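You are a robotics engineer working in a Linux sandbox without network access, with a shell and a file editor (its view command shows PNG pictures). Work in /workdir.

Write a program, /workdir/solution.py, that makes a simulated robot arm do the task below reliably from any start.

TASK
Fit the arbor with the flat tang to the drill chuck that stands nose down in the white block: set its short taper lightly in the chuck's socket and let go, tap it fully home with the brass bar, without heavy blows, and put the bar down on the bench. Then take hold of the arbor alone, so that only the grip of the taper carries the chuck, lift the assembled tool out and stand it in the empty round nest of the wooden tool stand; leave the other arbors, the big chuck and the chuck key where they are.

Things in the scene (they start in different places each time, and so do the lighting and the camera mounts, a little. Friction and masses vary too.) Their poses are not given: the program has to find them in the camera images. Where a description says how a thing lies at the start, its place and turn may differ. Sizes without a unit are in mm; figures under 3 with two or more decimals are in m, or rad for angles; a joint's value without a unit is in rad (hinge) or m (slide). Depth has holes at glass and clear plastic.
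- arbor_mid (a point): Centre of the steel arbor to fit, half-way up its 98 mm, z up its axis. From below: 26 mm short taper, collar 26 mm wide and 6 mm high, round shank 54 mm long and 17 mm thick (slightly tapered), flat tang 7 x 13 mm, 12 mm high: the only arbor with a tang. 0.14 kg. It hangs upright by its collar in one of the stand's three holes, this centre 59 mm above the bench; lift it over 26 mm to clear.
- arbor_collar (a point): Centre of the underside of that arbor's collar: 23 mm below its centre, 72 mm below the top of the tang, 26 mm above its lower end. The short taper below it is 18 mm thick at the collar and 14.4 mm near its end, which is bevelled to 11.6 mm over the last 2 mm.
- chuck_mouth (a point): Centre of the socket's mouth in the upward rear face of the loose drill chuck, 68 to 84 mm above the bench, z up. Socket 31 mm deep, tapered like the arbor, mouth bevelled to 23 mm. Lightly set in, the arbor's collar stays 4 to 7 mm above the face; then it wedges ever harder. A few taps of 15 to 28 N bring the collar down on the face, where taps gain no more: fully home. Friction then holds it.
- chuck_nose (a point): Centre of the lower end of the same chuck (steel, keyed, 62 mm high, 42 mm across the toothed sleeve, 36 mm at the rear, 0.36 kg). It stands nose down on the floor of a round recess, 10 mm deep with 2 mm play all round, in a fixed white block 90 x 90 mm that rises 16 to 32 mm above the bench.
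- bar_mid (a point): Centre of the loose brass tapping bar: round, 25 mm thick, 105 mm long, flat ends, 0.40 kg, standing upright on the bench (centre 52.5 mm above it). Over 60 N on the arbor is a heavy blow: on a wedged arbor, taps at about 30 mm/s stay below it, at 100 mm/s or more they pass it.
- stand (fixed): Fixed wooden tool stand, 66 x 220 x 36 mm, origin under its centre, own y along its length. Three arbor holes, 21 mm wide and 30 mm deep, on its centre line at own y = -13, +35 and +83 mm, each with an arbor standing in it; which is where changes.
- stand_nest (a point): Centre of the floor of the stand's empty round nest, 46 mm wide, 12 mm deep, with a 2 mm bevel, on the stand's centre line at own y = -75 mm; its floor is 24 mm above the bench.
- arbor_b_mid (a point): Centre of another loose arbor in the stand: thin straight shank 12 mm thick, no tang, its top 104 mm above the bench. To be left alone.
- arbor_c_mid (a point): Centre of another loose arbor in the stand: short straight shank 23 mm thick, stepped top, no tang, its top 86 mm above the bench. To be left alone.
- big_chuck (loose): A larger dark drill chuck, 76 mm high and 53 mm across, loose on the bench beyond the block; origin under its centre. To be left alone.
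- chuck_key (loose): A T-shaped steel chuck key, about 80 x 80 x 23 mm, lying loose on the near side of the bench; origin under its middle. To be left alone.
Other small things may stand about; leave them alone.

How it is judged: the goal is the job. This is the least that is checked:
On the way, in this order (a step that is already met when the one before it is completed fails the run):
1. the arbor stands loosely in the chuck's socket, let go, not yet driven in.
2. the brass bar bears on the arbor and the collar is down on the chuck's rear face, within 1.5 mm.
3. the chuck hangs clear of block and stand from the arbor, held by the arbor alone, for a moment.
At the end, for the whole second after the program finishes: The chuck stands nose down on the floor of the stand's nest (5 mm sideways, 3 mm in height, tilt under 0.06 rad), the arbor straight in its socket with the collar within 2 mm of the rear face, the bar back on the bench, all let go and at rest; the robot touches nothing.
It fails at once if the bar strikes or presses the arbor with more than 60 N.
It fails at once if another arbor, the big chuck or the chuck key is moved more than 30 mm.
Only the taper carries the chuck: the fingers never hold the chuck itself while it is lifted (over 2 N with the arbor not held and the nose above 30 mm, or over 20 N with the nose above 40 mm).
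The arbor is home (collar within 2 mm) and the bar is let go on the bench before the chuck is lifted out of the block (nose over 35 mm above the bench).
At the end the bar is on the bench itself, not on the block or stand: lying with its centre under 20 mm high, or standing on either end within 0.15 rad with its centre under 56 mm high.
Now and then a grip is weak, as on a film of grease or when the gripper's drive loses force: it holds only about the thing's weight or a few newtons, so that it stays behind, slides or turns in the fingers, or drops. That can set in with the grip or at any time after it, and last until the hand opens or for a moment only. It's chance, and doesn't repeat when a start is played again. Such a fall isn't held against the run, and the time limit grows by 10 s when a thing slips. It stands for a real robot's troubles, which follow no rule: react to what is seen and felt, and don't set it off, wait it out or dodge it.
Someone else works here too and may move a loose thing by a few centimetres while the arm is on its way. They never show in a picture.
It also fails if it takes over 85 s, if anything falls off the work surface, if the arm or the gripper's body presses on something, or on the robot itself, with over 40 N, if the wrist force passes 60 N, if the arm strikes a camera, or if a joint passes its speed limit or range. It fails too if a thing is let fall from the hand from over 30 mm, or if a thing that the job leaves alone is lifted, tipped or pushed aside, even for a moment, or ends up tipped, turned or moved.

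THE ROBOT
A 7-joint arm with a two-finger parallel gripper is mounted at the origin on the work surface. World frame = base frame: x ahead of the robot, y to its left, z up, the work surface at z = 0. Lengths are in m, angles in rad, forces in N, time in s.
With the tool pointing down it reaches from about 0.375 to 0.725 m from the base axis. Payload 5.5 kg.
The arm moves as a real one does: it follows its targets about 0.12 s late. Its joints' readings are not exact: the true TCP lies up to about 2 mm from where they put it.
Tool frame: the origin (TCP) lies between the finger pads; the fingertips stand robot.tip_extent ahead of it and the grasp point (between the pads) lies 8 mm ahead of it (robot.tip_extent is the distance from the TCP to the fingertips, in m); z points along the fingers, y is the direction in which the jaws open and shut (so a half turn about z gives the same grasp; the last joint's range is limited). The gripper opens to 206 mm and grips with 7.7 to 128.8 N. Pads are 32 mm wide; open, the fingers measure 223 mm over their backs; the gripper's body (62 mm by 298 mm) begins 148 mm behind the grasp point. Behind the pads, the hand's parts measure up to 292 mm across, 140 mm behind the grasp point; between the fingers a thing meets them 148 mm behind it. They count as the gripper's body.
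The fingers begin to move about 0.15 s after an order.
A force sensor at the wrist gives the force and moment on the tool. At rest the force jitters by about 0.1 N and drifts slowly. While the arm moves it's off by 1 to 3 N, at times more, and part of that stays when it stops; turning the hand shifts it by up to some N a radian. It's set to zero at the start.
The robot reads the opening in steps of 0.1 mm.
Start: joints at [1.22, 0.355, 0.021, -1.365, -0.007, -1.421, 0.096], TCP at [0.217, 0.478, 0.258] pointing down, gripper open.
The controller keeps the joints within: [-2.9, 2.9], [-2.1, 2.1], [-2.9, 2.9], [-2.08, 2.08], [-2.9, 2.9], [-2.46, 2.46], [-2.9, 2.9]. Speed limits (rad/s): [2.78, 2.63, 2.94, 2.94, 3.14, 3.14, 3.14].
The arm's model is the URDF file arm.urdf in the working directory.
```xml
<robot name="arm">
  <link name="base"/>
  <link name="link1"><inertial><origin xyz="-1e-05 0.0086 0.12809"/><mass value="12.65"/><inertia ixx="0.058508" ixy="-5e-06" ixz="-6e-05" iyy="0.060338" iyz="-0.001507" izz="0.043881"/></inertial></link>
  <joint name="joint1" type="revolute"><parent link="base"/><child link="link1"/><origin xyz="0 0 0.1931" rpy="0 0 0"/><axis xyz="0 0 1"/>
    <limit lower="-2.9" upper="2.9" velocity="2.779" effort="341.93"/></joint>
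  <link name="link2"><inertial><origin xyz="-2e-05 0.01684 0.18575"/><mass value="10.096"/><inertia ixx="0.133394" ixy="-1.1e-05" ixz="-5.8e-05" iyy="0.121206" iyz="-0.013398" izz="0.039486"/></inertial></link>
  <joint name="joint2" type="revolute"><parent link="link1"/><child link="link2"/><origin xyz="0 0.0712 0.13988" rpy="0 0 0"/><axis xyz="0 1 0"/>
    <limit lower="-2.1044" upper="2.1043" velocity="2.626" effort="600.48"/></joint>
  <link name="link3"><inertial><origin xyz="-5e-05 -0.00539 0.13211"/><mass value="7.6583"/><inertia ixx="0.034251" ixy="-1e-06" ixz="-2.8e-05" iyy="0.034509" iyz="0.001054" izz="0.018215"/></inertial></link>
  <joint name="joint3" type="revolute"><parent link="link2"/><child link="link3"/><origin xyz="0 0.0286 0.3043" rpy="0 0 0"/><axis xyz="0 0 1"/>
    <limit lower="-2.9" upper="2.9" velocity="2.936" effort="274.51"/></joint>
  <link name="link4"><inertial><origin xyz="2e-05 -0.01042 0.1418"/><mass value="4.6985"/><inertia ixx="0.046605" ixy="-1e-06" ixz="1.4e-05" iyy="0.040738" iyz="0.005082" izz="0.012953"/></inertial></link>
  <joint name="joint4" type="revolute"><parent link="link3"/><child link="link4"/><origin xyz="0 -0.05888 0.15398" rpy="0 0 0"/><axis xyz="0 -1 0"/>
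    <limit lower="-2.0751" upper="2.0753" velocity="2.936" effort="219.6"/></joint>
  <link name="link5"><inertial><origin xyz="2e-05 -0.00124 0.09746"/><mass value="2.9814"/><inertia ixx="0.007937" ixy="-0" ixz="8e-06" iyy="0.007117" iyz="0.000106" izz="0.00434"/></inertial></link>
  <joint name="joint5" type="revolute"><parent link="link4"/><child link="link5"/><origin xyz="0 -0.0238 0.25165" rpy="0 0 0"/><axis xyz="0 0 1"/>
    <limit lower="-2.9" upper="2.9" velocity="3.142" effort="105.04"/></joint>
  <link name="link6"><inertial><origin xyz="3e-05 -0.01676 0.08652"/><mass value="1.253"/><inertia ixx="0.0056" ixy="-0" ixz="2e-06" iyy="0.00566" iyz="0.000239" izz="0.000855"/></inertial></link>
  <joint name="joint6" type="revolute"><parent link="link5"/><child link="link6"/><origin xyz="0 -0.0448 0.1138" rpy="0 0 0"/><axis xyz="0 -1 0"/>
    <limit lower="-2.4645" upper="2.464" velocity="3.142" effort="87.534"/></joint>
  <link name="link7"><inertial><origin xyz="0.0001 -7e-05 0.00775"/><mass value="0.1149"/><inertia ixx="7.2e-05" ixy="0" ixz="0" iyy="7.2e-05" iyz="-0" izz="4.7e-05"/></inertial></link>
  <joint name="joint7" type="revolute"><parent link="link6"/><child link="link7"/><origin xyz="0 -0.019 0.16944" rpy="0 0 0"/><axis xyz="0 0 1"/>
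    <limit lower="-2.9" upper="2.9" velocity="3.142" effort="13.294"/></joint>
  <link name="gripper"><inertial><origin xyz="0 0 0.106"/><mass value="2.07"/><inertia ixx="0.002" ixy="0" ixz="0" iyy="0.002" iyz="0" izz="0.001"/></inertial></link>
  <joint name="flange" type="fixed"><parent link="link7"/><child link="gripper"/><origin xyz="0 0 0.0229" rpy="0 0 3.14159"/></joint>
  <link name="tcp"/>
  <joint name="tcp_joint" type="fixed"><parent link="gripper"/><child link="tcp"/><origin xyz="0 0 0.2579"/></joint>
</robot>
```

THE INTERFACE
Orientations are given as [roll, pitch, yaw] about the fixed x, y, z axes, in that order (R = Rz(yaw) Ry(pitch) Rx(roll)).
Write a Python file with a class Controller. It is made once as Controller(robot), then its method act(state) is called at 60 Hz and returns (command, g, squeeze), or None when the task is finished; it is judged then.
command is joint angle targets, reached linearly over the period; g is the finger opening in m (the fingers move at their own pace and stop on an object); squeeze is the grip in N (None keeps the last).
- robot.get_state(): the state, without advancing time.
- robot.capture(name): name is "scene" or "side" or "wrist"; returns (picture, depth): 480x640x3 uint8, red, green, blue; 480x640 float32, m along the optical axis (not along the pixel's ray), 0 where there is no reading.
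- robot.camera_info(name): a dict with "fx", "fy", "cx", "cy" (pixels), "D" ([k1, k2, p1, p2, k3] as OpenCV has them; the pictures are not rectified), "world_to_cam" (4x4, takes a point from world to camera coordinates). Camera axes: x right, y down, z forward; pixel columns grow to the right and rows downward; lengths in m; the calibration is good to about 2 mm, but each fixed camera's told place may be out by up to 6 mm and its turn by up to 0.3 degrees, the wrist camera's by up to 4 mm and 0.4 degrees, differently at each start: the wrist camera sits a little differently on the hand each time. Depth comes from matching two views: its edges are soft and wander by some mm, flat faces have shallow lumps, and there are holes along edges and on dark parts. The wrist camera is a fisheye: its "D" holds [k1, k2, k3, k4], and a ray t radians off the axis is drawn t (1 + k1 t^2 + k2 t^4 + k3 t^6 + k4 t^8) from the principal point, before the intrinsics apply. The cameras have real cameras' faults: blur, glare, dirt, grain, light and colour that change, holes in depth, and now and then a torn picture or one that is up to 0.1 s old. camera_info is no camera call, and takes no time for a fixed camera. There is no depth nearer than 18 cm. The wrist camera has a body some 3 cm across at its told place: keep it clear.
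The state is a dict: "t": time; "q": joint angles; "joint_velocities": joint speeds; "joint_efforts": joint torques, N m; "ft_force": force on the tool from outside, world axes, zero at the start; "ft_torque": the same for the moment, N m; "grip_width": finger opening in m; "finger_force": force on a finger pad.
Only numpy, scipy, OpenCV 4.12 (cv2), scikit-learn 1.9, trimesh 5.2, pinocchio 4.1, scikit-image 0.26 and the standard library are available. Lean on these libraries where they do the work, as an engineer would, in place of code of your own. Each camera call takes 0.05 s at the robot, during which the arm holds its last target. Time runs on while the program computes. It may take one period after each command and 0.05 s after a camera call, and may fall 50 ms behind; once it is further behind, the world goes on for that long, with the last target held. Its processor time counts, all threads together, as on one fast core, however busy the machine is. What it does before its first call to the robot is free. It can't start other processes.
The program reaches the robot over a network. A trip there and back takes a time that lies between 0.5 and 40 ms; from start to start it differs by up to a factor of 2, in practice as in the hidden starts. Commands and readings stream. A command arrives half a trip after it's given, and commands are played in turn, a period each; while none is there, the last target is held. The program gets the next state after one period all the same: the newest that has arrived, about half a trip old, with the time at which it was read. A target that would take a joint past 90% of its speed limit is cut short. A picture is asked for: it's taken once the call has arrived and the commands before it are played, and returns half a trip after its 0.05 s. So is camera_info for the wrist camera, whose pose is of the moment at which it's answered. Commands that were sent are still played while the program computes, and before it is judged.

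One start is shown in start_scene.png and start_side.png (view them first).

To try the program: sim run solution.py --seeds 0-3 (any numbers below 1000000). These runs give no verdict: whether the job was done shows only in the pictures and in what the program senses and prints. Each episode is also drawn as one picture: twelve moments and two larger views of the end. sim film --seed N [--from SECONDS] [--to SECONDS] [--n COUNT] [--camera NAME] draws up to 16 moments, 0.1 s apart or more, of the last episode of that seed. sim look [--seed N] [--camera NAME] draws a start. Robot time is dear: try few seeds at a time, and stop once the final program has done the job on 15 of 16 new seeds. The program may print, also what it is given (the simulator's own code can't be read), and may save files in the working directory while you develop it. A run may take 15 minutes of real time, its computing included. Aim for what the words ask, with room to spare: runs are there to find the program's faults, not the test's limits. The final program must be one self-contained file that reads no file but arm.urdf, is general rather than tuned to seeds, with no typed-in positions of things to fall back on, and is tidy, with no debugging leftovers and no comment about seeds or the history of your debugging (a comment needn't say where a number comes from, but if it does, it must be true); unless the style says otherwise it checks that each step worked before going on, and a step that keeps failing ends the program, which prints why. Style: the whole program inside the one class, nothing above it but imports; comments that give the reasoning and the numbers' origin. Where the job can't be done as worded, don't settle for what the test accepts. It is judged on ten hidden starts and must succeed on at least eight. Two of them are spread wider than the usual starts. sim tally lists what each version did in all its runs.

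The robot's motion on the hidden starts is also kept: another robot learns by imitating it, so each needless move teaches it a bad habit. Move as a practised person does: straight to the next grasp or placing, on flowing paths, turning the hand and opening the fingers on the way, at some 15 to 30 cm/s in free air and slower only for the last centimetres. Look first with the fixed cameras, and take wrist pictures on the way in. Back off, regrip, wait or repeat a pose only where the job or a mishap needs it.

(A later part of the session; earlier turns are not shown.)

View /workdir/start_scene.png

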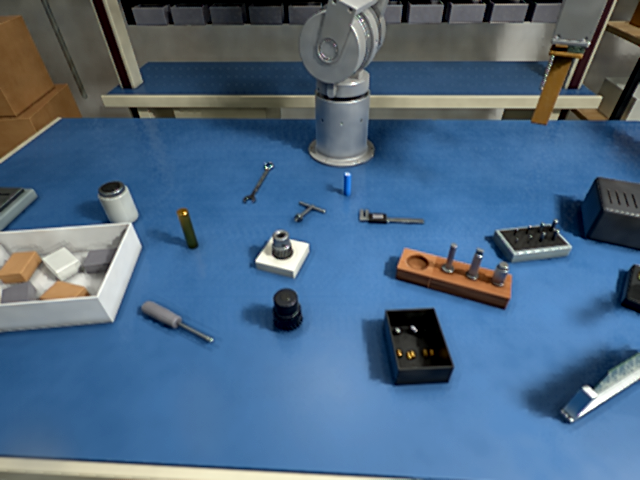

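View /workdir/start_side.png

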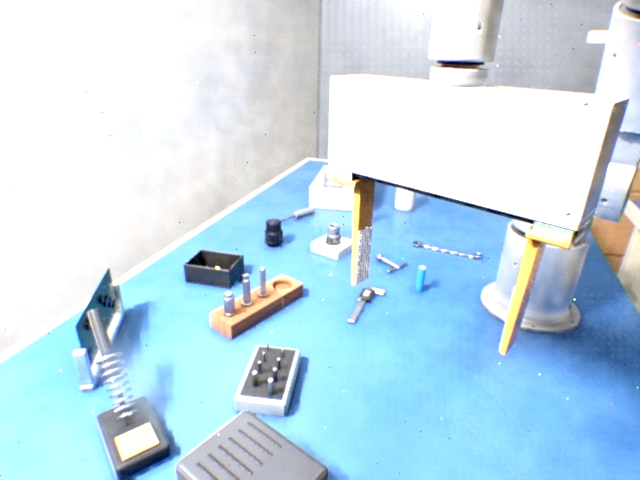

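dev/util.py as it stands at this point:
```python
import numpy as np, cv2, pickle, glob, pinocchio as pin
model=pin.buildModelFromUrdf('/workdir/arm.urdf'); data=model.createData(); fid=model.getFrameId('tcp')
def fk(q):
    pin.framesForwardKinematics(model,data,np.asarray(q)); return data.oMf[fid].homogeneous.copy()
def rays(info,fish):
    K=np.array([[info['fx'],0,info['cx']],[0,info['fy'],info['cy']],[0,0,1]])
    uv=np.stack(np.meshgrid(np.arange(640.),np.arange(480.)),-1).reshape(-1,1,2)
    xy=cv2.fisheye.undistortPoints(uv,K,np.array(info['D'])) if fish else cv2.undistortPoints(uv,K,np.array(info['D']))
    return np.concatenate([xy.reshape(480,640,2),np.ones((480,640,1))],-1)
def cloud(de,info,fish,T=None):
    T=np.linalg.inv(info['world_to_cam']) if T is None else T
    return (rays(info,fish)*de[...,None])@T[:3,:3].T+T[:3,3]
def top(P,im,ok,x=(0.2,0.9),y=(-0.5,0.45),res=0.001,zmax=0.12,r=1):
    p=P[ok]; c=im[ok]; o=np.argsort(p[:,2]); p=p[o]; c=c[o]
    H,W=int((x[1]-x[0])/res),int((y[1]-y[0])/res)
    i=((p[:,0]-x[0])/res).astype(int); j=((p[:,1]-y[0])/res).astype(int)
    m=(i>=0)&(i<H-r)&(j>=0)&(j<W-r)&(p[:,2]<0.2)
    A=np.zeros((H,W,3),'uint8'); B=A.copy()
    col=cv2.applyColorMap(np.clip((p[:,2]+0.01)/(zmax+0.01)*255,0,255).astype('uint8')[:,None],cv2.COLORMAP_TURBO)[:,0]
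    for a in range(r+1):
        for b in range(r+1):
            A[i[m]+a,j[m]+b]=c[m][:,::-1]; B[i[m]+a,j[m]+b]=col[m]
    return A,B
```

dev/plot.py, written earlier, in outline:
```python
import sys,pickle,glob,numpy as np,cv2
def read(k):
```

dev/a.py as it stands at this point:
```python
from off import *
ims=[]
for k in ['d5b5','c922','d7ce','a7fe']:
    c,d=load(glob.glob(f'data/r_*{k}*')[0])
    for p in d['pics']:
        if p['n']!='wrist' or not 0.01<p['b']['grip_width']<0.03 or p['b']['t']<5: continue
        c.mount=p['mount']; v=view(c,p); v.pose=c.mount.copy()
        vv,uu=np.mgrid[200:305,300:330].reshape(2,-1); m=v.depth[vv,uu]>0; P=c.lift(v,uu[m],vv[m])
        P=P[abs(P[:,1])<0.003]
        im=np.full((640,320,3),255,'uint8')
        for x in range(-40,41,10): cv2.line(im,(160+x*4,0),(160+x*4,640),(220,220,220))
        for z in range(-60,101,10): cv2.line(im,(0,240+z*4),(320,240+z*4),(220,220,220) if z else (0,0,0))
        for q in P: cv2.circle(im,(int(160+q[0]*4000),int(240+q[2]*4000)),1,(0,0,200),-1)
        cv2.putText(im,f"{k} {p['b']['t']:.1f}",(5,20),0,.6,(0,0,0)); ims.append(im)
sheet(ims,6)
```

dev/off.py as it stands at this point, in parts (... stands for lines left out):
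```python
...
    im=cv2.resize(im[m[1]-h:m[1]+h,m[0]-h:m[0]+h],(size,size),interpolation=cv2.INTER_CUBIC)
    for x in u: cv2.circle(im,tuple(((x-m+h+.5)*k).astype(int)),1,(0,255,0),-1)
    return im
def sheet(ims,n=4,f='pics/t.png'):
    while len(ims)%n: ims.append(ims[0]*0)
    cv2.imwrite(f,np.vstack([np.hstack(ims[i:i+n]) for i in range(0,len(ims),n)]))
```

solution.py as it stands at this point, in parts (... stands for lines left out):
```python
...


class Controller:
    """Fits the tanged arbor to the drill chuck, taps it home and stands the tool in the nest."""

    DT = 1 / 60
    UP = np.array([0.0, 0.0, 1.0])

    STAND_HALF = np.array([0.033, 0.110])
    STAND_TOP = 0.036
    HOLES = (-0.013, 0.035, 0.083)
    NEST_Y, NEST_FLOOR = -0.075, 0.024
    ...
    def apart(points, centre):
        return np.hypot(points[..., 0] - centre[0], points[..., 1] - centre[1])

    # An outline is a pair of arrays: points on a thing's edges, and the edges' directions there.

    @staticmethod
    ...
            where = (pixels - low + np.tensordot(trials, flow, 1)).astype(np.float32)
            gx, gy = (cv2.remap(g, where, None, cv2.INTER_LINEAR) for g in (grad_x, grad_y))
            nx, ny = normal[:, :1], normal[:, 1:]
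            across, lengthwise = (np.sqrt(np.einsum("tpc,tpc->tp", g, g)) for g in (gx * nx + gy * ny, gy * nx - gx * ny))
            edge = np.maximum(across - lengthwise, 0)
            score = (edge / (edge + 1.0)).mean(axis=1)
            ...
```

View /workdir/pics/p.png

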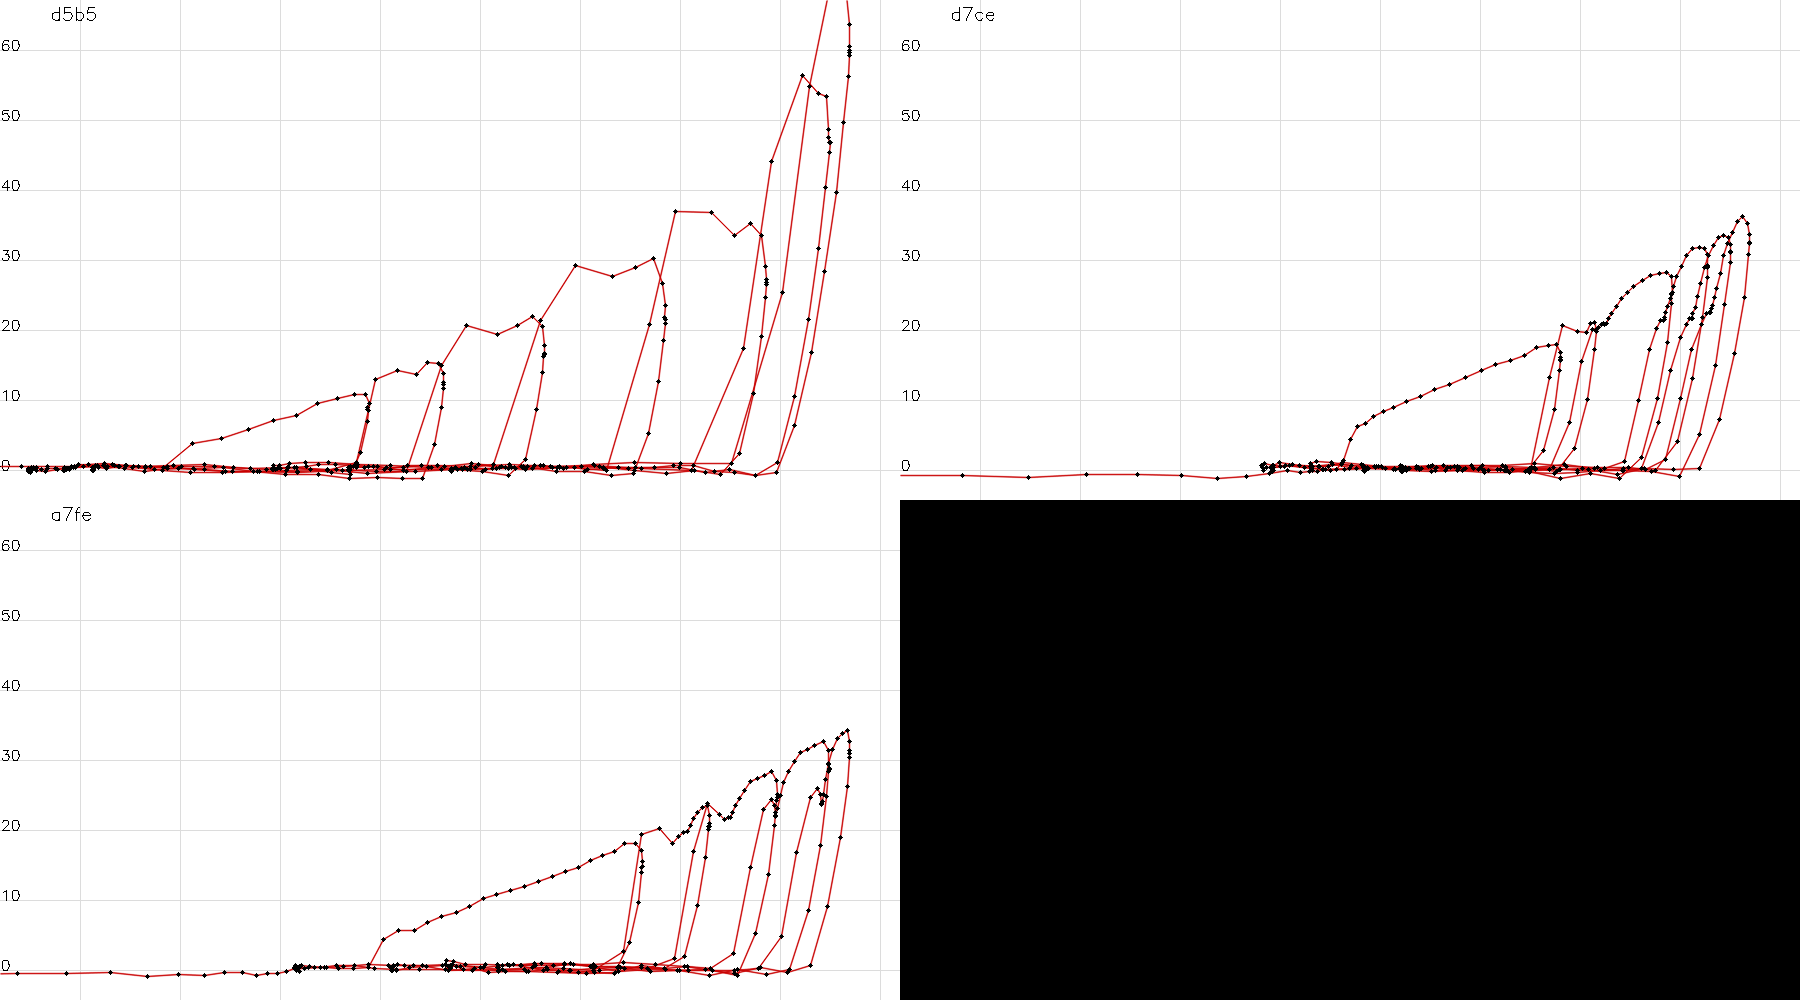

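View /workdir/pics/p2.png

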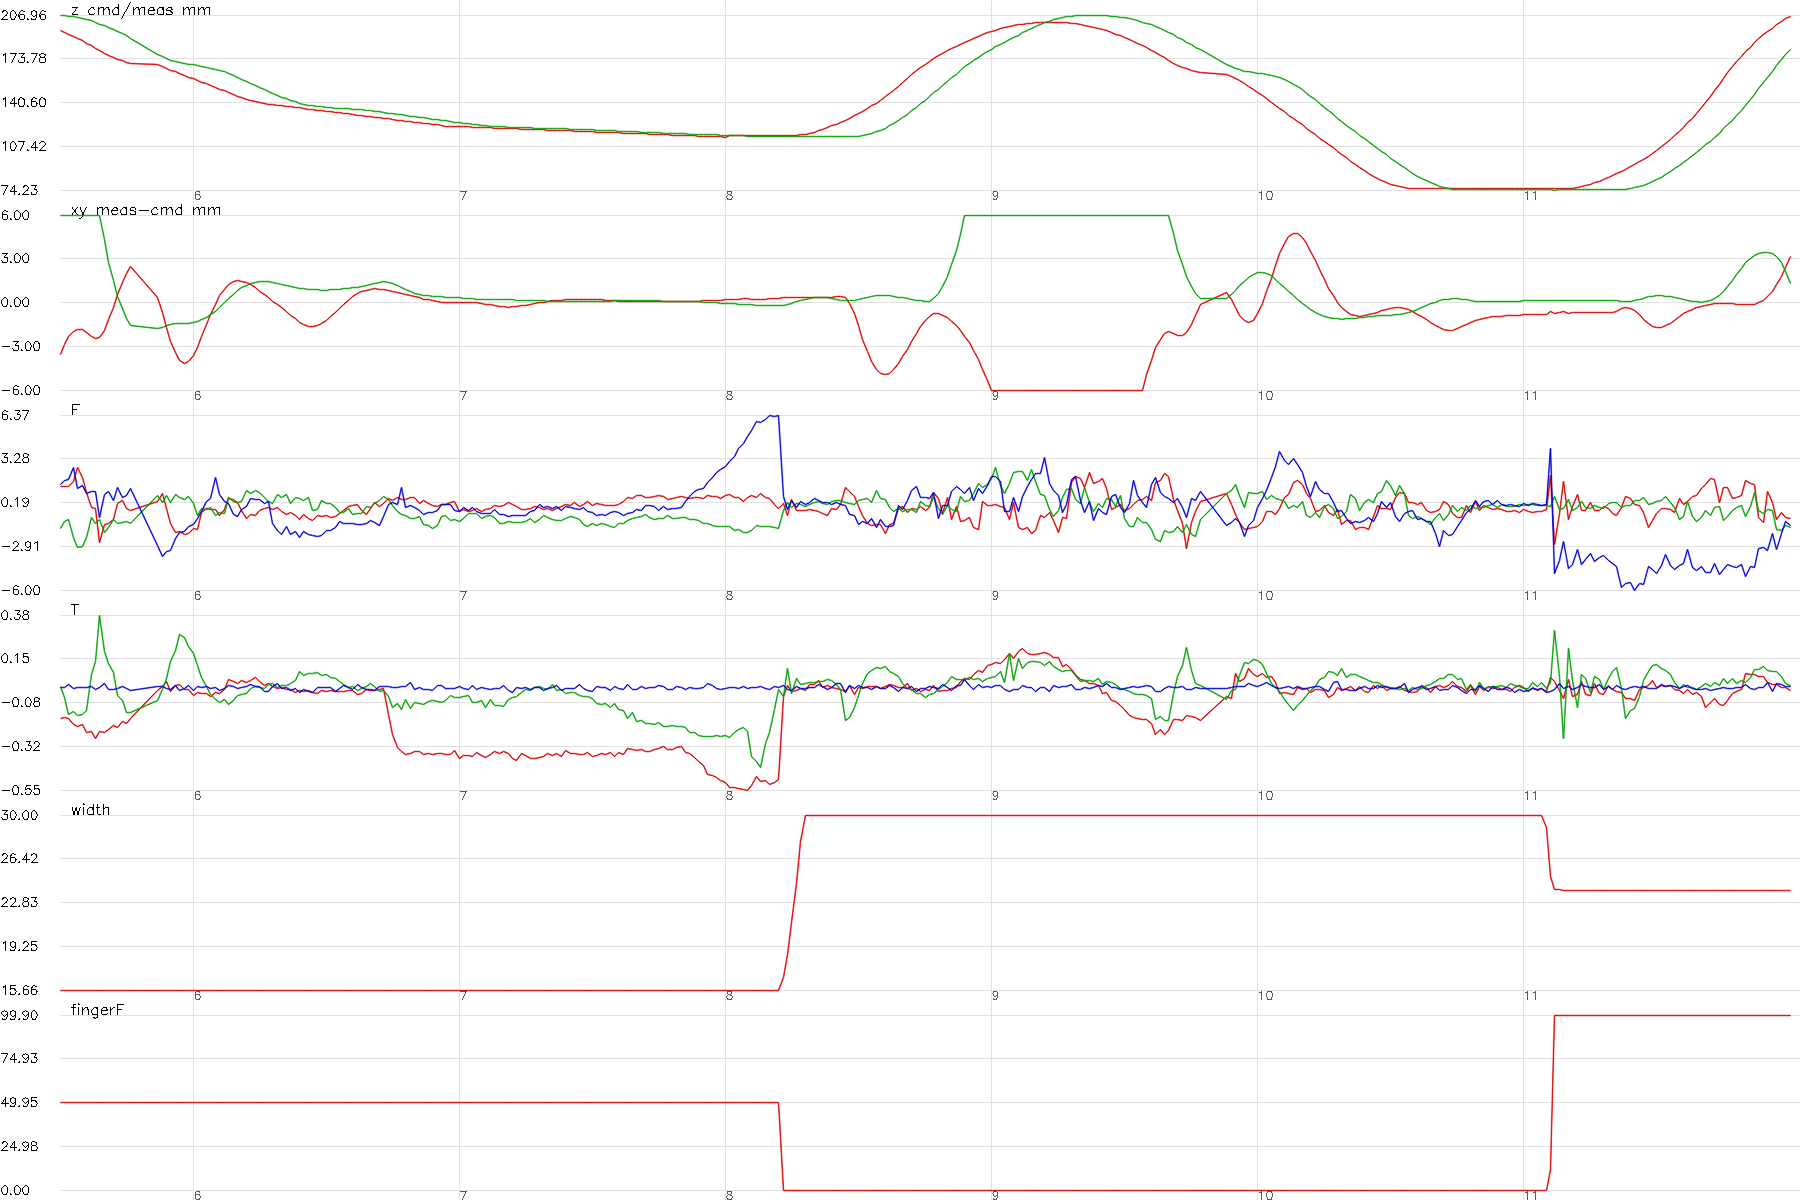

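```bash
cd /workdir; cat > solution.py <<'E'
import collections
import itertools
from types import SimpleNamespace

import cv2
import numpy as np
import pinocchio as pin
from scipy.interpolate import CubicHermiteSpline
from scipy.ndimage import map_coordinates
from scipy.optimize import least_squares
from scipy.spatial import cKDTree


class Controller:
    """Fits the tanged arbor to the drill chuck, taps it home and stands the tool in the nest.

    The job is a generator that yields once per control period. The scene camera gives rough places,
    one wrist picture on the way down gives each exact one, and the force sensor ends every placing.
    Arbor, bar and assembled tool are all round, so a pose is a pair: the centre of the lower end,
    and the axis from there to the top. Lengths are in m, forces in N, angles in rad.
    """

    DT = 1 / 60
    UP = np.array([0.0, 0.0, 1.0])

    # Sizes from the task's description.
    STAND_HALF, STAND_TOP = (0.033, 0.110), 0.036
    HOLES, NEST_Y, NEST_FLOOR = (-0.013, 0.035, 0.083), -0.075, 0.024
    BLOCK_HALF = (0.045, 0.045)
    CHUCK_LENGTH, RECESS_DEPTH = 0.062, 0.010
    TAPER_LENGTH, COLLAR_TO_TOP = 0.026, 0.072
    BAR_LENGTH, BAR_RADIUS = 0.105, 0.0125

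    # Half sections as (radius, height) in mm, from the description; the shank's taper and the chuck's
    # steps are read off wrist pictures. The 7 x 13 mm tang counts as round.
    ARBOR_SECTION = [(0, 0), (5.8, 0), (7.2, 2), (9, 26), (13, 26), (13, 32), (8.5, 32), (7.3, 86), (5, 86), (5, 98), (0, 98)]
    CHUCK_SECTION = [(0, 0), (16.5, 0), (16.5, 9), (21, 9), (21, 36), (18, 48), (18, 62)]
    SECTIONS = {"arbor": ARBOR_SECTION,
                "bar": [(0, 0), (12.5, 0), (12.5, 105), (0, 105)],
                "tool": CHUCK_SECTION + [(r, h + 36) for r, h in ARBOR_SECTION[4:]]}

    # tips: height of the fingertips above the lower end; 11 mm above the collar keeps them off collar and
    # chuck. width: what the jaws must read. The bar is squeezed hard so that taps cannot shift it; the
    # arbor lightly, so that it gives way in the fingers if it meets the socket's rim.
    GRIPS = {"arbor": SimpleNamespace(tips=0.043, width=0.016, squeeze=25.0),
             "bar": SimpleNamespace(tips=0.045, width=0.024, squeeze=100.0),
             "tool": SimpleNamespace(tips=0.079, width=0.016, squeeze=60.0)}

    FREE_SPEED, DOWN_SPEED, LOOK_SPEED = 0.28, 0.15, 0.05
    # The TCP strays sideways by about 2 mm per m/s^2 of vertical acceleration (measured), and the holes
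    # have 1.5 to 2 mm of play: hence the softer value for the first and last centimetres.
    ACCEL, SOFT_ACCEL = 0.7, 0.25
    # The arm stops some 0.1 s late, so a rigid contact peaks at 2.4 to 3.6 N per mm/s (measured on the
    # arbor when home, and on the bench). These speeds keep that near half of the 60 N limit or below.
    TOUCH_SPEED, TAP_SPEED = 0.007, 0.011
    # Gap under a carried thing at the picture: about as far as it can slide without leaving the fingers.
    HOVER = 0.045

    class Failure(Exception):
        """A step that cannot be completed; ends the program."""

    class Mishap(Exception):
        """A thing has slipped, or is not where it should be; the step can be taken up again."""

    def __init__(self, robot):
        cv2.setNumThreads(1)
        self.model = pin.buildModelFromUrdf("arm.urdf")
        self.data = self.model.createData()
        self.tcp_frame = self.model.getFrameId("tcp")
        self.q_limit = self.model.upperPositionLimit - 0.02
        self.distance_maps = {kind: self.distance_map(section) for kind, section in self.SECTIONS.items()}

        self.robot, self.tip = robot, robot.tip_extent
        self.state = robot.get_state()
        self.history = collections.deque([self.state], maxlen=30)
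        self.q = np.array(self.state["q"])
        hand = self.forward(self.q)
        self.pos, self.rot, self.vel = hand[:3, 3], hand[:3, :3], np.zeros(3)  # as commanded
        self.opening, self.squeeze = self.state["grip_width"], None
        self.cameras = {name: robot.camera_info(name) for name in ("scene", "wrist")}
        self.mount = np.linalg.inv(self.cameras["wrist"]["world_to_cam"] @ hand)  # wrist camera in the tool frame

        self.stand = self.hole = self.mouth = self.block_turn = self.yaw = None  # set by survey()
        self.first_view = self.obstacles = None
        self.places = {}  # where the lower end of each thing last stood
        self.load = None  # what is in the hand, and how it lies there
        self.tapped_home = False
        self.steps = self.job()

    def act(self, state):
        self.state = state
        self.remember(state)
        before = self.pos
        try:
            if self.grip_is_failing():
                self.load.watched = False
                self.steps.throw(self.Mishap(f"the {self.load.kind} slips"))
            else:
                next(self.steps)
        except StopIteration:
            return None
        except (self.Failure, self.Mishap) as reason:
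            self.say(f"stopped: {reason}")
            return None
        self.vel = (self.pos - before) / self.DT
        self.q = self.inverse(self.pos, self.rot, self.q)
        return self.q, self.opening, self.squeeze

    def say(self, text):
        print(f"{self.state['t']:5.1f} s  {text}")

    # ------------------------------------------------------------------ the job

    def job(self):
        self.survey()
        yield from self.handle("arbor", self.spot_arbor, self.set_arbor_in)
        yield from self.handle("bar", self.spot_bar, self.tap_and_put_bar_down)
        yield from self.handle("tool", self.spot_tool, self.stand_tool_in_nest)
        self.say("done")

    def handle(self, kind, spot, deliver):
        """Picks a thing up and delivers it; after a mishap, carries on from wherever the thing then is."""
        pose = None
        for _ in range(6):
            try:
                if self.load is None:
                    yield from self.pick(kind, pose) if pose else self.fetch(kind, spot)
                yield from deliver()
                return
            except self.Mishap as mishap:
                self.say(mishap)
            pose = yield from self.recover(kind)
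            if kind == "bar" and self.tapped_home and pose and self.rests_on_bench(pose):
                self.say("the bar has come to rest on the bench")
                return
        raise self.Failure(f"the {kind} went astray six times")

    def set_arbor_in(self):
        # Lightly set in, the collar stays 4 to 7 mm up. The tip passes the mouth 20.5 mm before that.
        end = yield from self.set_down(self.socket_seat, entry=0.0205, leeway=0.003)
        self.say(f"arbor set in, collar {1000 * (end[2] + self.TAPER_LENGTH - self.mouth[2]):.1f} mm above the face")
        self.places["tool"] = np.r_[end[:2], self.mouth[2] - self.CHUCK_LENGTH]

    def socket_seat(self, view):
        if view:
            self.refine_chuck(view)
        return self.mouth + (0.0055 - self.TAPER_LENGTH) * self.UP

    def tap_and_put_bar_down(self):
        if not self.tapped_home:
            yield from self.tap_home()
        place = self.places["bar"]
        yield from self.set_down(lambda view: place, entry=0.0, leeway=0.002)
        self.say("bar stands on the bench")

    def tap_home(self):
        """Taps, a little harder each time, until a harder tap gains nothing.

        The wedge yields 0.12 mm or more per extra newton, the collar on the face next to nothing (both
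        measured). A tap peaks up to 10 N above the force at which it is turned back.
        """
        home = np.r_[self.places["tool"][:2], self.mouth[2] + self.COLLAR_TO_TOP]
        yield from self.line_up(lambda view: home, gap=0.010, end_speed=self.TAP_SPEED)
        turn_back, last, peaks = 13.0, None, []
        for _ in range(12):
            tap = yield from self.tap(turn_back, home[2] - 0.004)
            if tap is None:
                yield from self.regrip_on_tang(home)
                last = None
                continue
            peaks.append(round(tap.peak))
            at_hardest = turn_back >= 40
            if last and last.level - tap.level < 0.0002 and tap.peak > 28 and (tap.peak > last.peak + 3 or at_hardest):
                if tap.level > home[2] + 0.003:
                    raise self.Failure("the arbor has jammed short of the chuck's face")
                self.tapped_home = True
                self.say(f"taps of {peaks} N; the last gained {1000 * (last.level - tap.level):.2f} mm: home")
                return
            turn_back, last = min(max(turn_back + 4, tap.peak + 3), 40.0), tap
        raise self.Failure("the arbor is not home after twelve taps")

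    def tap(self, turn_back, lowest):
        """One tap. Gives its peak and the level it left the tang at, or None if the bar met no firm stop."""
        rest = self.force(3)[2]
        while self.force(1)[2] - rest < turn_back:
            if self.load_end[2] < lowest:
                return None
            self.pos = self.pos - self.TAP_SPEED * self.DT * self.UP
            yield
        top, samples = self.tcp[2] + 0.004, []
        for _ in range(18):
            samples.append((self.load_end[2], self.force(1)[2] - rest))
            self.pos = np.r_[self.pos[:2], min(top, self.pos[2] + 0.06 * self.DT)]
            yield
        heights, pushes = np.array(samples).T
        deepest = heights.argmin()
        # Arm, pads and bar spring back by 1 mm per 85 N (measured).
        return SimpleNamespace(peak=pushes.max(), level=heights[deepest] + pushes[deepest] / 85e3)

    def regrip_on_tang(self, home):
        """The bar slides in the fingers instead of driving. It now rests on the tang: take a new grip there."""
        self.measure_load(self.look("wrist"))
        if self.load_end[2] < home[2] - 0.0035:
            raise self.Failure("the bar finds no arbor to tap")
        self.say("the bar slides in the fingers: new grip")
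        if self.apart(self.load_end, home) > 0.003 or self.load_lean > 0.06:
            raise self.Mishap("the bar does not stand squarely on the tang")
        load, self.load = self.load, None
        yield from self.open(load.width + 0.004, by=0.002)
        yield from self.close("bar", (self.tcp + self.rot @ load.end, self.UP), load.squeeze)
        self.load.origin = None
        yield from self.slide(self.pos + 0.005 * self.UP)

    def stand_tool_in_nest(self):
        # The nose enters the nest 12 mm above its floor.
        yield from self.set_down(self.nest_floor, entry=0.012, leeway=0.0016)
        top = self.places["tool"][2] + self.length("tool")
        yield from self.slide(np.r_[self.pos[:2], top + self.tip + 0.03])
        view, nest = self.look("wrist"), self.nest_floor(None)
        pose = self.fit_standing(view, "tool", nest)
        if pose is None or self.apart(pose[0], nest) > 0.005:
            raise self.Mishap("the tool does not stand in the nest")
        self.say(f"tool stands in the nest, {1000 * self.apart(pose[0], nest):.1f} mm off centre")

    def nest_floor(self, view):
        if view:
            self.refine_stand(view, span=0.004, turn=0.015)
        return self.on_stand(self.NEST_Y, self.NEST_FLOOR)

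    # ------------------------------------------------------------------ picking and placing

    def fetch(self, kind, spot):
        """Flies to an upright thing, takes a picture on the way down and grips it."""
        # Wide fingers hide less of a bar that someone has shifted; they narrow on the way down.
        self.opening = 0.10 if kind == "bar" else 0.05
        for _ in range(3):
            expected = self.places[kind]
            above = expected + (self.length(kind) + self.tip + self.HOVER) * self.UP
            yield from self.go(above, self.upright(above, 0.0))
            self.places[kind] = spot(self.look("wrist"))
            if self.apart(self.places[kind], expected) < 0.04:
                return (yield from self.pick(kind, (self.places[kind], self.UP)))
        raise self.Mishap(f"the {kind} is not where it was seen")

    def pick(self, kind, pose):
        end, axis = pose
        if axis[2] < 0.97:
            return (yield from self.pick_fallen(kind, pose))
        grip = self.GRIPS[kind]
        self.opening = grip.width + 0.032
        goal = end + axis * grip.tips + self.tip * self.UP
        over = end[2] + self.length(kind) + self.tip + 0.005
        rot = self.upright(goal, 0.0)
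        # Fingers that are still round the thing go straight back down; otherwise they come from above it.
        if self.apart(self.pos, goal) > (0.04 if self.pos[2] > over + 0.02 else 0.008) or self.angle_to(rot) > 0.3:
            yield from self.go(np.r_[goal[:2], over + 0.03], rot)
        yield from self.unhindered(self.slide(goal, rot, lined_up=over))
        yield from self.close(kind, pose, grip.squeeze)

    def close(self, kind, pose, squeeze):
        self.opening, self.squeeze = 0.0, squeeze
        for _ in range(40):
            yield
            if self.state["finger_force"] > 0.9 * squeeze:
                break
        yield from self.wait(0.05)
        width = self.state["grip_width"]
        if abs(width - self.GRIPS[kind].width) > 0.003:
            raise self.Mishap(f"the jaws closed to {1000 * width:.1f} mm, which is not the {kind}")
        end, axis = (pose[0] - self.tcp) @ self.rot, pose[1] @ self.rot
        # The jaws centre the thing, so it lies in the tool's x-z plane: a lower end, and a turn about y.
        self.load = SimpleNamespace(kind=kind, end=end * (1, 0, 1), turn=np.arctan2(-axis[0], -axis[2]), width=width,
                                    squeeze=squeeze, origin=pose[0] if pose[1][2] > 0.97 else None,
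                                    watched=True, slipped=False)

    def open(self, opening, by=0.006):
        width = self.state["grip_width"]
        self.opening, self.load = opening, None
        for _ in range(60):
            if self.state["grip_width"] > width + by:
                return
            yield
        raise self.Failure("the fingers do not open")

    def grip_is_failing(self):
        """Just after lift-off the first sign counts, since setting the thing back is then safe and quick:
        less force on the pads, or jaws that narrow as they slide up the tapered shank."""
        load = self.load
        if load is None or not load.watched:
            return False
        narrowed = load.width - self.state["grip_width"]
        if load.origin is not None and np.linalg.norm(self.load_end - load.origin) > 0.02:
            load.origin = None
        if load.origin is not None and (narrowed > 0.00035 or self.state["finger_force"] < 0.7 * load.squeeze):
            return True
        return narrowed > 0.0015

    def line_up(self, aim, gap, end_speed):
        """Brings the load upright to a gap above aim(view), measuring target and load in one picture."""
        for _ in range(3):
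            above = aim(None) + self.HOVER * self.UP
            rot = self.upright(above, self.load.turn)
            yield from self.go(above - rot @ self.load.end, rot)
            view = self.look("wrist")
            shifted = self.measure_load(view)
            target = aim(view)
            if shifted < 0.012:
                rot = self.rot if self.load_lean < 0.025 else self.upright(above, self.load.turn)
                goal = target + gap * self.UP - rot @ self.load.end
                yield from self.slide(goal, rot, lined_up=goal[2] + 0.004, end_speed=end_speed, speed=0.10)
                return target
        raise self.Failure(f"the {self.load.kind} keeps shifting in the fingers")

    def set_down(self, aim, entry, leeway):
        """Stands the load on aim(view), lets go once it is borne at the right height, and checks that it stands.

        entry is how far above its seat the load enters a hole; leeway is how well the seat's height is known.
        """
        kind = self.load.kind
        for _ in range(3):
            unsure = 0.003 * self.load.slipped
            target = yield from self.line_up(aim, max(entry + 0.003, leeway + 0.004 + unsure), 0.02 if entry else self.TOUCH_SPEED)
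            touched = yield from self.feel_down(target[2], leeway + unsure)
            if not touched or abs(self.load_end[2] - target[2]) > leeway:
                self.measure_load(self.look("wrist"), trust=True)
                if abs(self.load_end[2] - target[2]) > leeway + 0.001 or self.load_lean > 0.1:
                    self.say(f"the {kind} stopped {1000 * (self.load_end[2] - target[2]):.1f} mm above its seat")
                    continue
            end = self.load_end
            yield from self.open(self.GRIPS[kind].width + 0.032)
            self.places[kind] = end
            if self.fit_standing(self.look("wrist"), kind, end) is None:
                raise self.Mishap(f"the {kind} did not stay standing")
            return end
        raise self.Failure(f"the {kind} will not go down on its seat")

    def feel_down(self, seat, leeway):
        """Lowers the load until something bears it, giving way sideways to bevels. True on contact."""
        rest, stuck = self.force(6), 0.0
        while self.load_end[2] > seat - leeway - 0.002:
            height = self.load_end[2] - seat
            felt = self.force(2) - rest
            # The sensor's zero moves as the arm slows down, so it is followed until contact is near.
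            near = height < leeway + 0.003
            if not near and felt[2] < 3.0:
                rest = rest + 0.08 * felt
            speed = self.TOUCH_SPEED if height < leeway + 0.007 else 0.02
            if felt[2] > (2.0 if near else 3.0):
                stuck += self.DT
                if height < leeway or stuck > 0.8:
                    # Takes back the travel that is still on its way to the arm.
                    self.pos = np.r_[self.pos[:2], self.tcp[2] + 0.001]
                    return True
                # Too early: a bevel or a rim. Lean on it with about 5 N while the side force steers.
                speed = np.clip(0.001 * (5.0 - felt[2]), -0.02, 0.003)
                self.pos = np.r_[self.pos[:2], max(self.pos[2], self.tcp[2] - 0.001)]
            side = np.linalg.norm(felt[:2])
            give = felt[:2] / (side + 1e-9) * np.clip(0.003 * (side - 1.0), 0.0, 0.005)
            self.pos = self.pos + np.r_[give, -speed] * self.DT
            yield
        return False

    @property
    def load_end(self):
        hand = self.forward(self.state["q"])
        return hand[:3, 3] + hand[:3, :3] @ self.load.end

    @property
    def load_lean(self):
        return np.arccos(np.clip((self.rot @ self.axis_in_hand(self.load.turn))[2], -1, 1))

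    @staticmethod
    def axis_in_hand(turn):
        return np.array([-np.sin(turn), 0.0, -np.cos(turn)])

    def length(self, kind):
        return self.SECTIONS[kind][-1][1] / 1000

    # ------------------------------------------------------------------ mishaps

    def recover(self, kind):
        """Stops and takes stock. Gives the thing's pose, or None if it is still in the hand."""
        yield from self.halt()
        for _ in range(3):
            if self.load is None:
                break
            try:
                return (yield from self.secure_load())
            except self.Mishap as mishap:
                self.say(mishap)
                yield from self.halt()
        if self.load is not None:
            raise self.Failure(f"the {kind} keeps slipping")
        yield from self.open(0.07, by=0.06 - self.state["grip_width"])
        pose = self.fit_standing(self.look("wrist"), kind, self.places[kind])
        return pose or (yield from self.search(kind))

    def secure_load(self):
        """A load that has only just left its place is set back for a new grip; any other is carried on."""
        load = self.load
        yield from self.wait(0.2)
        if self.state["grip_width"] < 0.004:  # less than the tang's 7 mm: the hand is empty
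            self.load = None
            raise self.Mishap(f"the {load.kind} has left the fingers")
        self.measure_load(self.look("wrist"), trust=True)
        origin, load.origin = load.origin, None
        load.width, load.watched = self.state["grip_width"], True
        if origin is None or self.apart(self.load_end, origin) > 0.004 or self.load_lean > 0.1:
            return None
        if self.load_end[2] > origin[2] + 0.003:
            yield from self.feel_down(origin[2], 0.003)
            self.measure_load(self.look("wrist"), trust=True)
        if self.load_end[2] > origin[2] + 0.005:
            return None
        yield from self.open(self.GRIPS[load.kind].width + 0.032)
        return origin, self.UP

    def search(self, kind):
        """Finds a fallen thing: the scene camera says what is new, the wrist camera what it is and how it lies."""
        lost_at = self.pos
        yield from self.slide(np.r_[self.pos[:2], max(self.pos[2], 0.24)])
        for _ in range(3):
            heaps = self.new_heaps(self.look("scene"), kind, lost_at, 0.6)
            for heap in sorted(heaps, key=lambda heap: self.apart(heap, lost_at).min())[:2]:
                centre = heap.mean(axis=0)
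                # The camera sits 71 mm along the tool's x; this brings the heap out from behind the fingers.
                post = centre[:2] - 0.04 * self.pointing_down(self.yaw)[:2, 0]
                post = np.r_[post * np.clip(np.linalg.norm(post), 0.40, 0.68) / np.linalg.norm(post), 0.21]
                yield from self.go(post, self.upright(post, 0.0), end_speed=0.0)
                last = None
                for _ in range(8):  # until it has stopped rolling
                    yield from self.wait(0.25)
                    pose = self.fit_fallen(self.look("wrist"), kind, centre)
                    if pose is None:
                        break
                    if last and np.linalg.norm(pose[0] - last[0]) < 0.0015:
                        self.say(f"found the {kind} at {np.round(pose[0], 3)}, axis {np.round(pose[1], 2)}")
                        return pose
                    last, centre = pose, pose[0] + pose[1] * self.length(kind) / 2
            yield from self.wait(0.3)
        raise self.Failure(f"the {kind} is nowhere to be seen at rest")

    def rests_on_bench(self, pose):
        end, axis = pose
        middle = end[2] + axis[2] * self.BAR_LENGTH / 2
        return middle < 0.016 or (abs(axis[2]) > 0.99 and middle < 0.056)

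    def pick_fallen(self, kind, pose):
        """Grips a fallen thing with the hand leaning 40 degrees towards its top; leaning the other way then
        holds it upright. If that is out of reach or blocked, it is first laid down where it is not."""
        grip = self.GRIPS[kind]
        self.opening = grip.width + 0.02
        around = self.cloud(self.look("wrist"), pose[0], 0.3, stride=2)
        around = around[(around[:, 2] > 0.006) & (self.off_surface(around, kind, *pose) > 0.008)]
        poses = [pose] + [(pose[0] + pose[1] * self.BAR_LENGTH, -pose[1])] * (kind == "bar")
        for lean in (0.7, 0.5, 0.0):
            options = [option for pose in poses for side in (1, -1) for tips in (grip.tips + 0.021, grip.tips + 0.031)
                       if (option := self.leaning_grasp(kind, pose, lean, side, tips, around))]
            if options:
                break
        else:
            raise self.Failure(f"the {kind} lies where the hand cannot get at it")
        _, pose, goal, rot = min(options, key=lambda option: option[0])
        yield from self.go(goal + 0.06 * self.UP, rot)
        yield from self.unhindered(self.slide(goal, speed=0.06))
        yield from self.close(kind, pose, 110.0)
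        self.load.slipped = True
        if abs(self.load.turn) > 1.2:
            yield from self.lay_out()

    def leaning_grasp(self, kind, pose, lean, side, tips, around):
        """One way to grip a fallen thing, as (cost, pose, TCP, rotation), or None if it cannot be done."""
        end, axis = pose
        jaws = np.cross(self.UP, axis) / np.linalg.norm(axis[:2])
        lean = min(lean, np.arccos(axis[2]))
        fingers = -np.cos(lean) * self.UP - np.sin(lean) * np.cross(jaws, self.UP)
        rot = np.c_[np.cross(-side * jaws, fingers), -side * jaws, fingers]
        # The pads are 32 mm wide. Their lowest corner goes 9 mm below the axis, but stays 3 mm off the bench.
        corner = end + tips * axis
        corner[2] = max(corner[2] - 0.009, 0.003)
        goal = corner - self.tip * fingers + 0.016 * side * rot[:, 0] * (lean > 0)
        solutions = [self.solve(goal + rise * self.UP, rot) for rise in (0.0, 0.2)]
        if any(q is None for q in solutions):
            return None
        # Boxes round the open fingers, the gripper's body and the camera, as (centre, half size).
        half = self.opening / 2
        boxes = [((0, s * (half + 0.004), -0.06), (0.018, 0.007, 0.08)) for s in (-1, 1)]
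        boxes += [((0, 0, -0.2), (0.04, 0.16, 0.08)), (self.mount[:3, 3], (0.03, 0.03, 0.03))]
        hits = 0
        for rise in (0.0, 0.02, 0.04):
            local = (around - goal - rise * self.UP) @ rot
            hits += sum(np.all(np.abs(local - centre) < size, axis=1).sum() for centre, size in boxes)
        if hits > 6:
            return None
        # With the camera on top now, it sees the lower end and its target later.
        return hits + 5 * (side < 0) + 0.3 * np.abs(solutions[1] - self.q).max() + 20 * tips, pose, goal, rot

    def lay_out(self):
        """Lays the load down on the nearest free patch of bench, crosswise to the arm, where the hand can lean."""
        kind = self.load.kind
        radius, bearing = np.meshgrid(np.arange(0.47, 0.6, 0.02), np.arange(-0.8, 0.8, 0.03))
        spots = np.c_[(radius * np.cos(bearing)).ravel(), (radius * np.sin(bearing)).ravel()]
        room = cKDTree(self.obstacles[:, :2]).query(spots)[0]
        spot = spots[np.argmax(np.minimum(room, 0.10) - 0.05 * self.apart(spots, self.pos))]
        axis = self.rot @ self.axis_in_hand(self.load.turn)
        turns = np.arctan2(spot[1], spot[0]) - np.arctan2(axis[1], axis[0]) + np.array([0.5, -0.5]) * np.pi
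        rots = [pin.exp3(turn * self.UP) @ self.rot for turn in turns]
        goal = np.r_[spot, self.tip + 0.06]
        rot = min(rots, key=lambda rot: (self.solve(goal, rot) is None, self.angle_to(rot)))
        lowest = min(self.load_end[2] + axis[2] * h / 1000 - r / 1000 for r, h in self.SECTIONS[kind])
        height = max(self.tcp[2] - lowest, self.tip + 0.002)
        yield from self.go(goal, rot)
        yield from self.slide(np.r_[spot, height + 0.005], end_speed=self.TOUCH_SPEED)
        yield from self.feel_down(self.load_end[2] - self.tcp[2] + height, 0.002)
        yield from self.open(0.05)
        raise self.Mishap(f"the {kind} is laid out for a better grip")

    # ------------------------------------------------------------------ moving

    def wait(self, seconds):
        for _ in range(round(seconds / self.DT)):
            yield

    def halt(self):
        """Brakes at about twice the usual rate."""
        vel = self.vel
        for share in np.linspace(1, 0, int(np.linalg.norm(vel) / 1.5 / self.DT) + 2)[1:]:
            self.pos = self.pos + share * vel * self.DT
            yield

    def unhindered(self, motion):
        """Runs a motion of the empty hand, and backs off if it meets more than the sensor's error in motion."""
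        rest = self.force(10)
        for _ in motion:
            if np.linalg.norm(self.force(2) - rest) > 12.0:
                self.pos, self.vel = self.tcp + 0.002 * self.UP, np.zeros(3)
                yield from self.slide(self.pos + 0.03 * self.UP)
                raise self.Mishap("the fingers met something on the way down")
            yield

    def go(self, goal, rot, end_speed=LOOK_SPEED):
        """Takes the hand to a point above the work, arriving straight downwards."""
        leaning = max(self.rot[2, 2], rot[2, 2]) > -0.94
        if self.angle_to(rot) > 1.3 or (leaning and (self.angle_to(rot) > 0.3 or self.apart(self.pos, goal) > 0.03)):
            yield from self.swing(goal, rot)
            yield from self.slide(goal, end_speed=end_speed)
        elif self.apart(self.pos, goal) < 0.03 and self.pos[2] > self.exit_height():
            yield from self.slide(goal, rot)
        else:
            yield from self.arc(goal, rot, end_speed)

    def exit_height(self):
        """TCP height above which the hand and its load may move sideways from where they are."""
        near = [kind for kind, end in self.places.items() if self.apart(self.pos, end) < 0.04]
        if self.load is None:
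            return max((self.places[kind][2] + self.length(kind) for kind in near), default=0.0) + self.tip
        tops = {"arbor": self.places["arbor"][2] + self.TAPER_LENGTH, "bar": 0.03, "tool": self.places.get("tool", self.UP)[2] + 0.012}
        top = max((tops[kind] for kind in near if kind == self.load.kind), default=0.0)
        if self.load.kind != "tool" and self.apart(self.pos, self.mouth) < 0.04:
            top = self.mouth[2] + (self.COLLAR_TO_TOP if self.load.kind == "bar" else 0.0)
        return top + 0.006 - (self.rot @ self.load.end)[2]

    def arc(self, goal, rot, end_speed):
        """Rises clear, crosses over whatever stands between, and comes down on the goal; the corners are
        parabolas 30 mm high and up to 70 mm long."""
        start, across = self.pos, (goal - self.pos)[:2]
        share = np.clip((self.obstacles[:, :2] - start[:2]) @ across / (across @ across + 1e-9), 0, 1)
        between = ((np.linalg.norm(self.obstacles[:, :2] - start[:2] - share[:, None] * across, axis=1) < 0.035)
                   & (self.apart(self.obstacles, start) > 0.03) & (self.apart(self.obstacles, goal) > 0.03))
        hang = -(self.rot @ self.load.end)[2] if self.load else self.tip
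        safe = self.obstacles[between, 2].max(initial=0.0) + hang + 0.025
        leave = max(self.exit_height() + 0.03, safe)
        rising = leave > start[2]
        first = np.r_[start[:2], max(leave, start[2] + 0.03)] if rising else start
        last = np.r_[goal[:2], max(goal[2] + 0.038, safe)]
        cut = (last - first) * min(0.07 / np.linalg.norm(last - first), 0.49)
        corners = [(first - 0.03 * self.UP, first, first + cut)] * bool(rising) + [(last - cut, last, last - 0.03 * self.UP)]
        u = np.linspace(0, 1, 60)[:, None]
        path = np.vstack([start, *((1 - u) ** 2 * a + 2 * u * (1 - u) * b + u ** 2 * c for a, b, c in corners), goal])
        yield from self.follow(path, rot, self.FREE_SPEED, end_speed, turn_over=(0.15 * rising, 0.92))

    def slide(self, goal, rot=None, lined_up=None, end_speed=0.0, speed=DOWN_SPEED):
        """A move that is mostly up or down. Its sideways part and its turn are over at the height lined_up."""
        start, u = self.pos, np.linspace(0, 1, 200)[:, None]
        done = 1.0
        if lined_up is not None and start[2] > lined_up + 0.005:
            done = min((start[2] - lined_up) / (start[2] - goal[2]), 1.0)
        path = start + (goal - start) * np.c_[self.ease(u / done), self.ease(u / done), u]
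        yield from self.follow(path, self.rot if rot is None else rot, speed, end_speed, turn_over=(0.0, done))

    def follow(self, path, rot, top_speed, end_speed, turn_over):
        """Runs along a path as fast as the speed and acceleration limits allow, starting at the present speed."""
        run = np.r_[0, np.cumsum(np.linalg.norm(np.diff(path, axis=0), axis=1))] + 1e-9 * np.arange(len(path))
        s = np.linspace(0, run[-1], int(run[-1] / 0.001) + 5)
        path = np.column_stack([np.interp(s, run, column) for column in path.T])
        bend = np.linalg.norm(np.gradient(np.gradient(path, s, axis=0), s, axis=0), axis=1)
        start, turn = self.rot, pin.log3(rot @ self.rot.T)
        turn_speed = 1.0 * s[-1] * (turn_over[1] - turn_over[0]) / (np.linalg.norm(turn) + 1e-9)  # about 1 rad/s
        speed = np.minimum(min(top_speed, turn_speed), np.sqrt(self.ACCEL / (bend + 1e-6)))
        speed[0], speed[-1] = max(self.vel @ (path[1] - path[0]) / s[1], 0.0), end_speed
        soft = (s < 0.02 * (self.load is not None)) | (s > s[-1] - 0.012 * (end_speed < self.LOOK_SPEED))
        # Under an acceleration limit a, the squared speed changes by at most 2 a ds, forwards and backwards.
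        gain = np.cumsum(2 * np.where(soft, self.SOFT_ACCEL, self.ACCEL) * s[1])
        forwards = np.minimum.accumulate(speed ** 2 - gain) + gain
        backwards = np.minimum.accumulate((speed ** 2 + gain)[::-1])[::-1] - gain
        speed = np.sqrt(np.maximum(np.minimum(forwards, backwards), 0.0))
        times = np.r_[0, np.cumsum(2 * s[1] / (speed[1:] + speed[:-1]))]
        ticks = np.linspace(0, times[-1], int(np.ceil(times[-1] / self.DT)) + 1)[1:]
        for done in CubicHermiteSpline(times, s, speed)(ticks):
            self.pos = np.array([np.interp(done, s, column) for column in path.T])
            self.rot = pin.exp3(turn * self.ease((done / s[-1] - turn_over[0]) / (turn_over[1] - turn_over[0]))) @ start
            yield

    def swing(self, goal, rot):
        """Large turns of the hand are made in joint space, which keeps within the joints' ranges, and high
        enough for a load to pass over the tallest thing (the arbor in the chuck, 0.163 m)."""
        height = 0.25 if self.load else 0.21
        yield from self.slide(np.r_[self.pos[:2], max(self.pos[2], height)])
        start, end = self.q, self.solve(np.r_[goal[:2], max(goal[2] + 0.02, height)], rot)
        if end is None:
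            raise self.Failure("the hand cannot be turned as needed")
        seconds = max(np.abs(end - start).max() / 1.0, self.apart(self.pos, goal) / 0.18, 0.6)
        for u in np.linspace(0, 1, int(seconds / self.DT))[1:]:
            self.q = start + self.ease(u) * (end - start)
            hand = self.forward(self.q)
            self.pos, self.rot = np.r_[hand[:2, 3], max(hand[2, 3], height)], hand[:3, :3]
            self.q = self.inverse(self.pos, self.rot, self.q, rounds=6)
            yield

    @staticmethod
    def ease(x):
        x = np.clip(x, 0, 1)
        return x * x * (3 - 2 * x)

    # ------------------------------------------------------------------ kinematics and readings

    def forward(self, q):
        pin.framesForwardKinematics(self.model, self.data, np.asarray(q))
        return self.data.oMf[self.tcp_frame].homogeneous.copy()

    def inverse(self, pos, rot, q, rounds=3, centring=0.005):
        """Damped Newton steps. The spare freedom draws joint 3 to zero; a joint at its limit is left out."""
        weight = np.array([1, 1, 1, 0.2, 0.2, 0.2])
        for _ in range(rounds):
            hand = self.forward(q)
            error = weight * np.r_[pos - hand[:3, 3], pin.log3(rot @ hand[:3, :3].T)]
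            jac = weight[:, None] * pin.computeFrameJacobian(self.model, self.data, q, self.tcp_frame, pin.LOCAL_WORLD_ALIGNED)
            drift = -centring * q * (np.arange(7) == 2)
            for _ in range(2):
                step = drift + jac.T @ np.linalg.solve(jac @ jac.T + 1e-4 * np.eye(6), error - jac @ drift)
                blocked = np.abs(q + step) > self.q_limit
                if not blocked.any():
                    break
                jac = jac * ~blocked
            q = np.clip(q + step / max(1.0, np.abs(step).max() / 0.3), -self.q_limit, self.q_limit)
        return q

    def solve(self, pos, rot):
        """Joint angles for a distant pose, elbow up and with room to spare in every joint, or None."""
        bearing, yaw = np.arctan2(pos[1], pos[0]), np.arctan2(rot[0, 1], -rot[1, 1])
        seed = np.array([bearing, 0.4, 0.0, -1.4, 0.0, -1.3, (bearing - yaw + np.pi) % (2 * np.pi) - np.pi])
        q = self.inverse(pos, rot, seed, rounds=16, centring=0.3)
        hand = self.forward(q)
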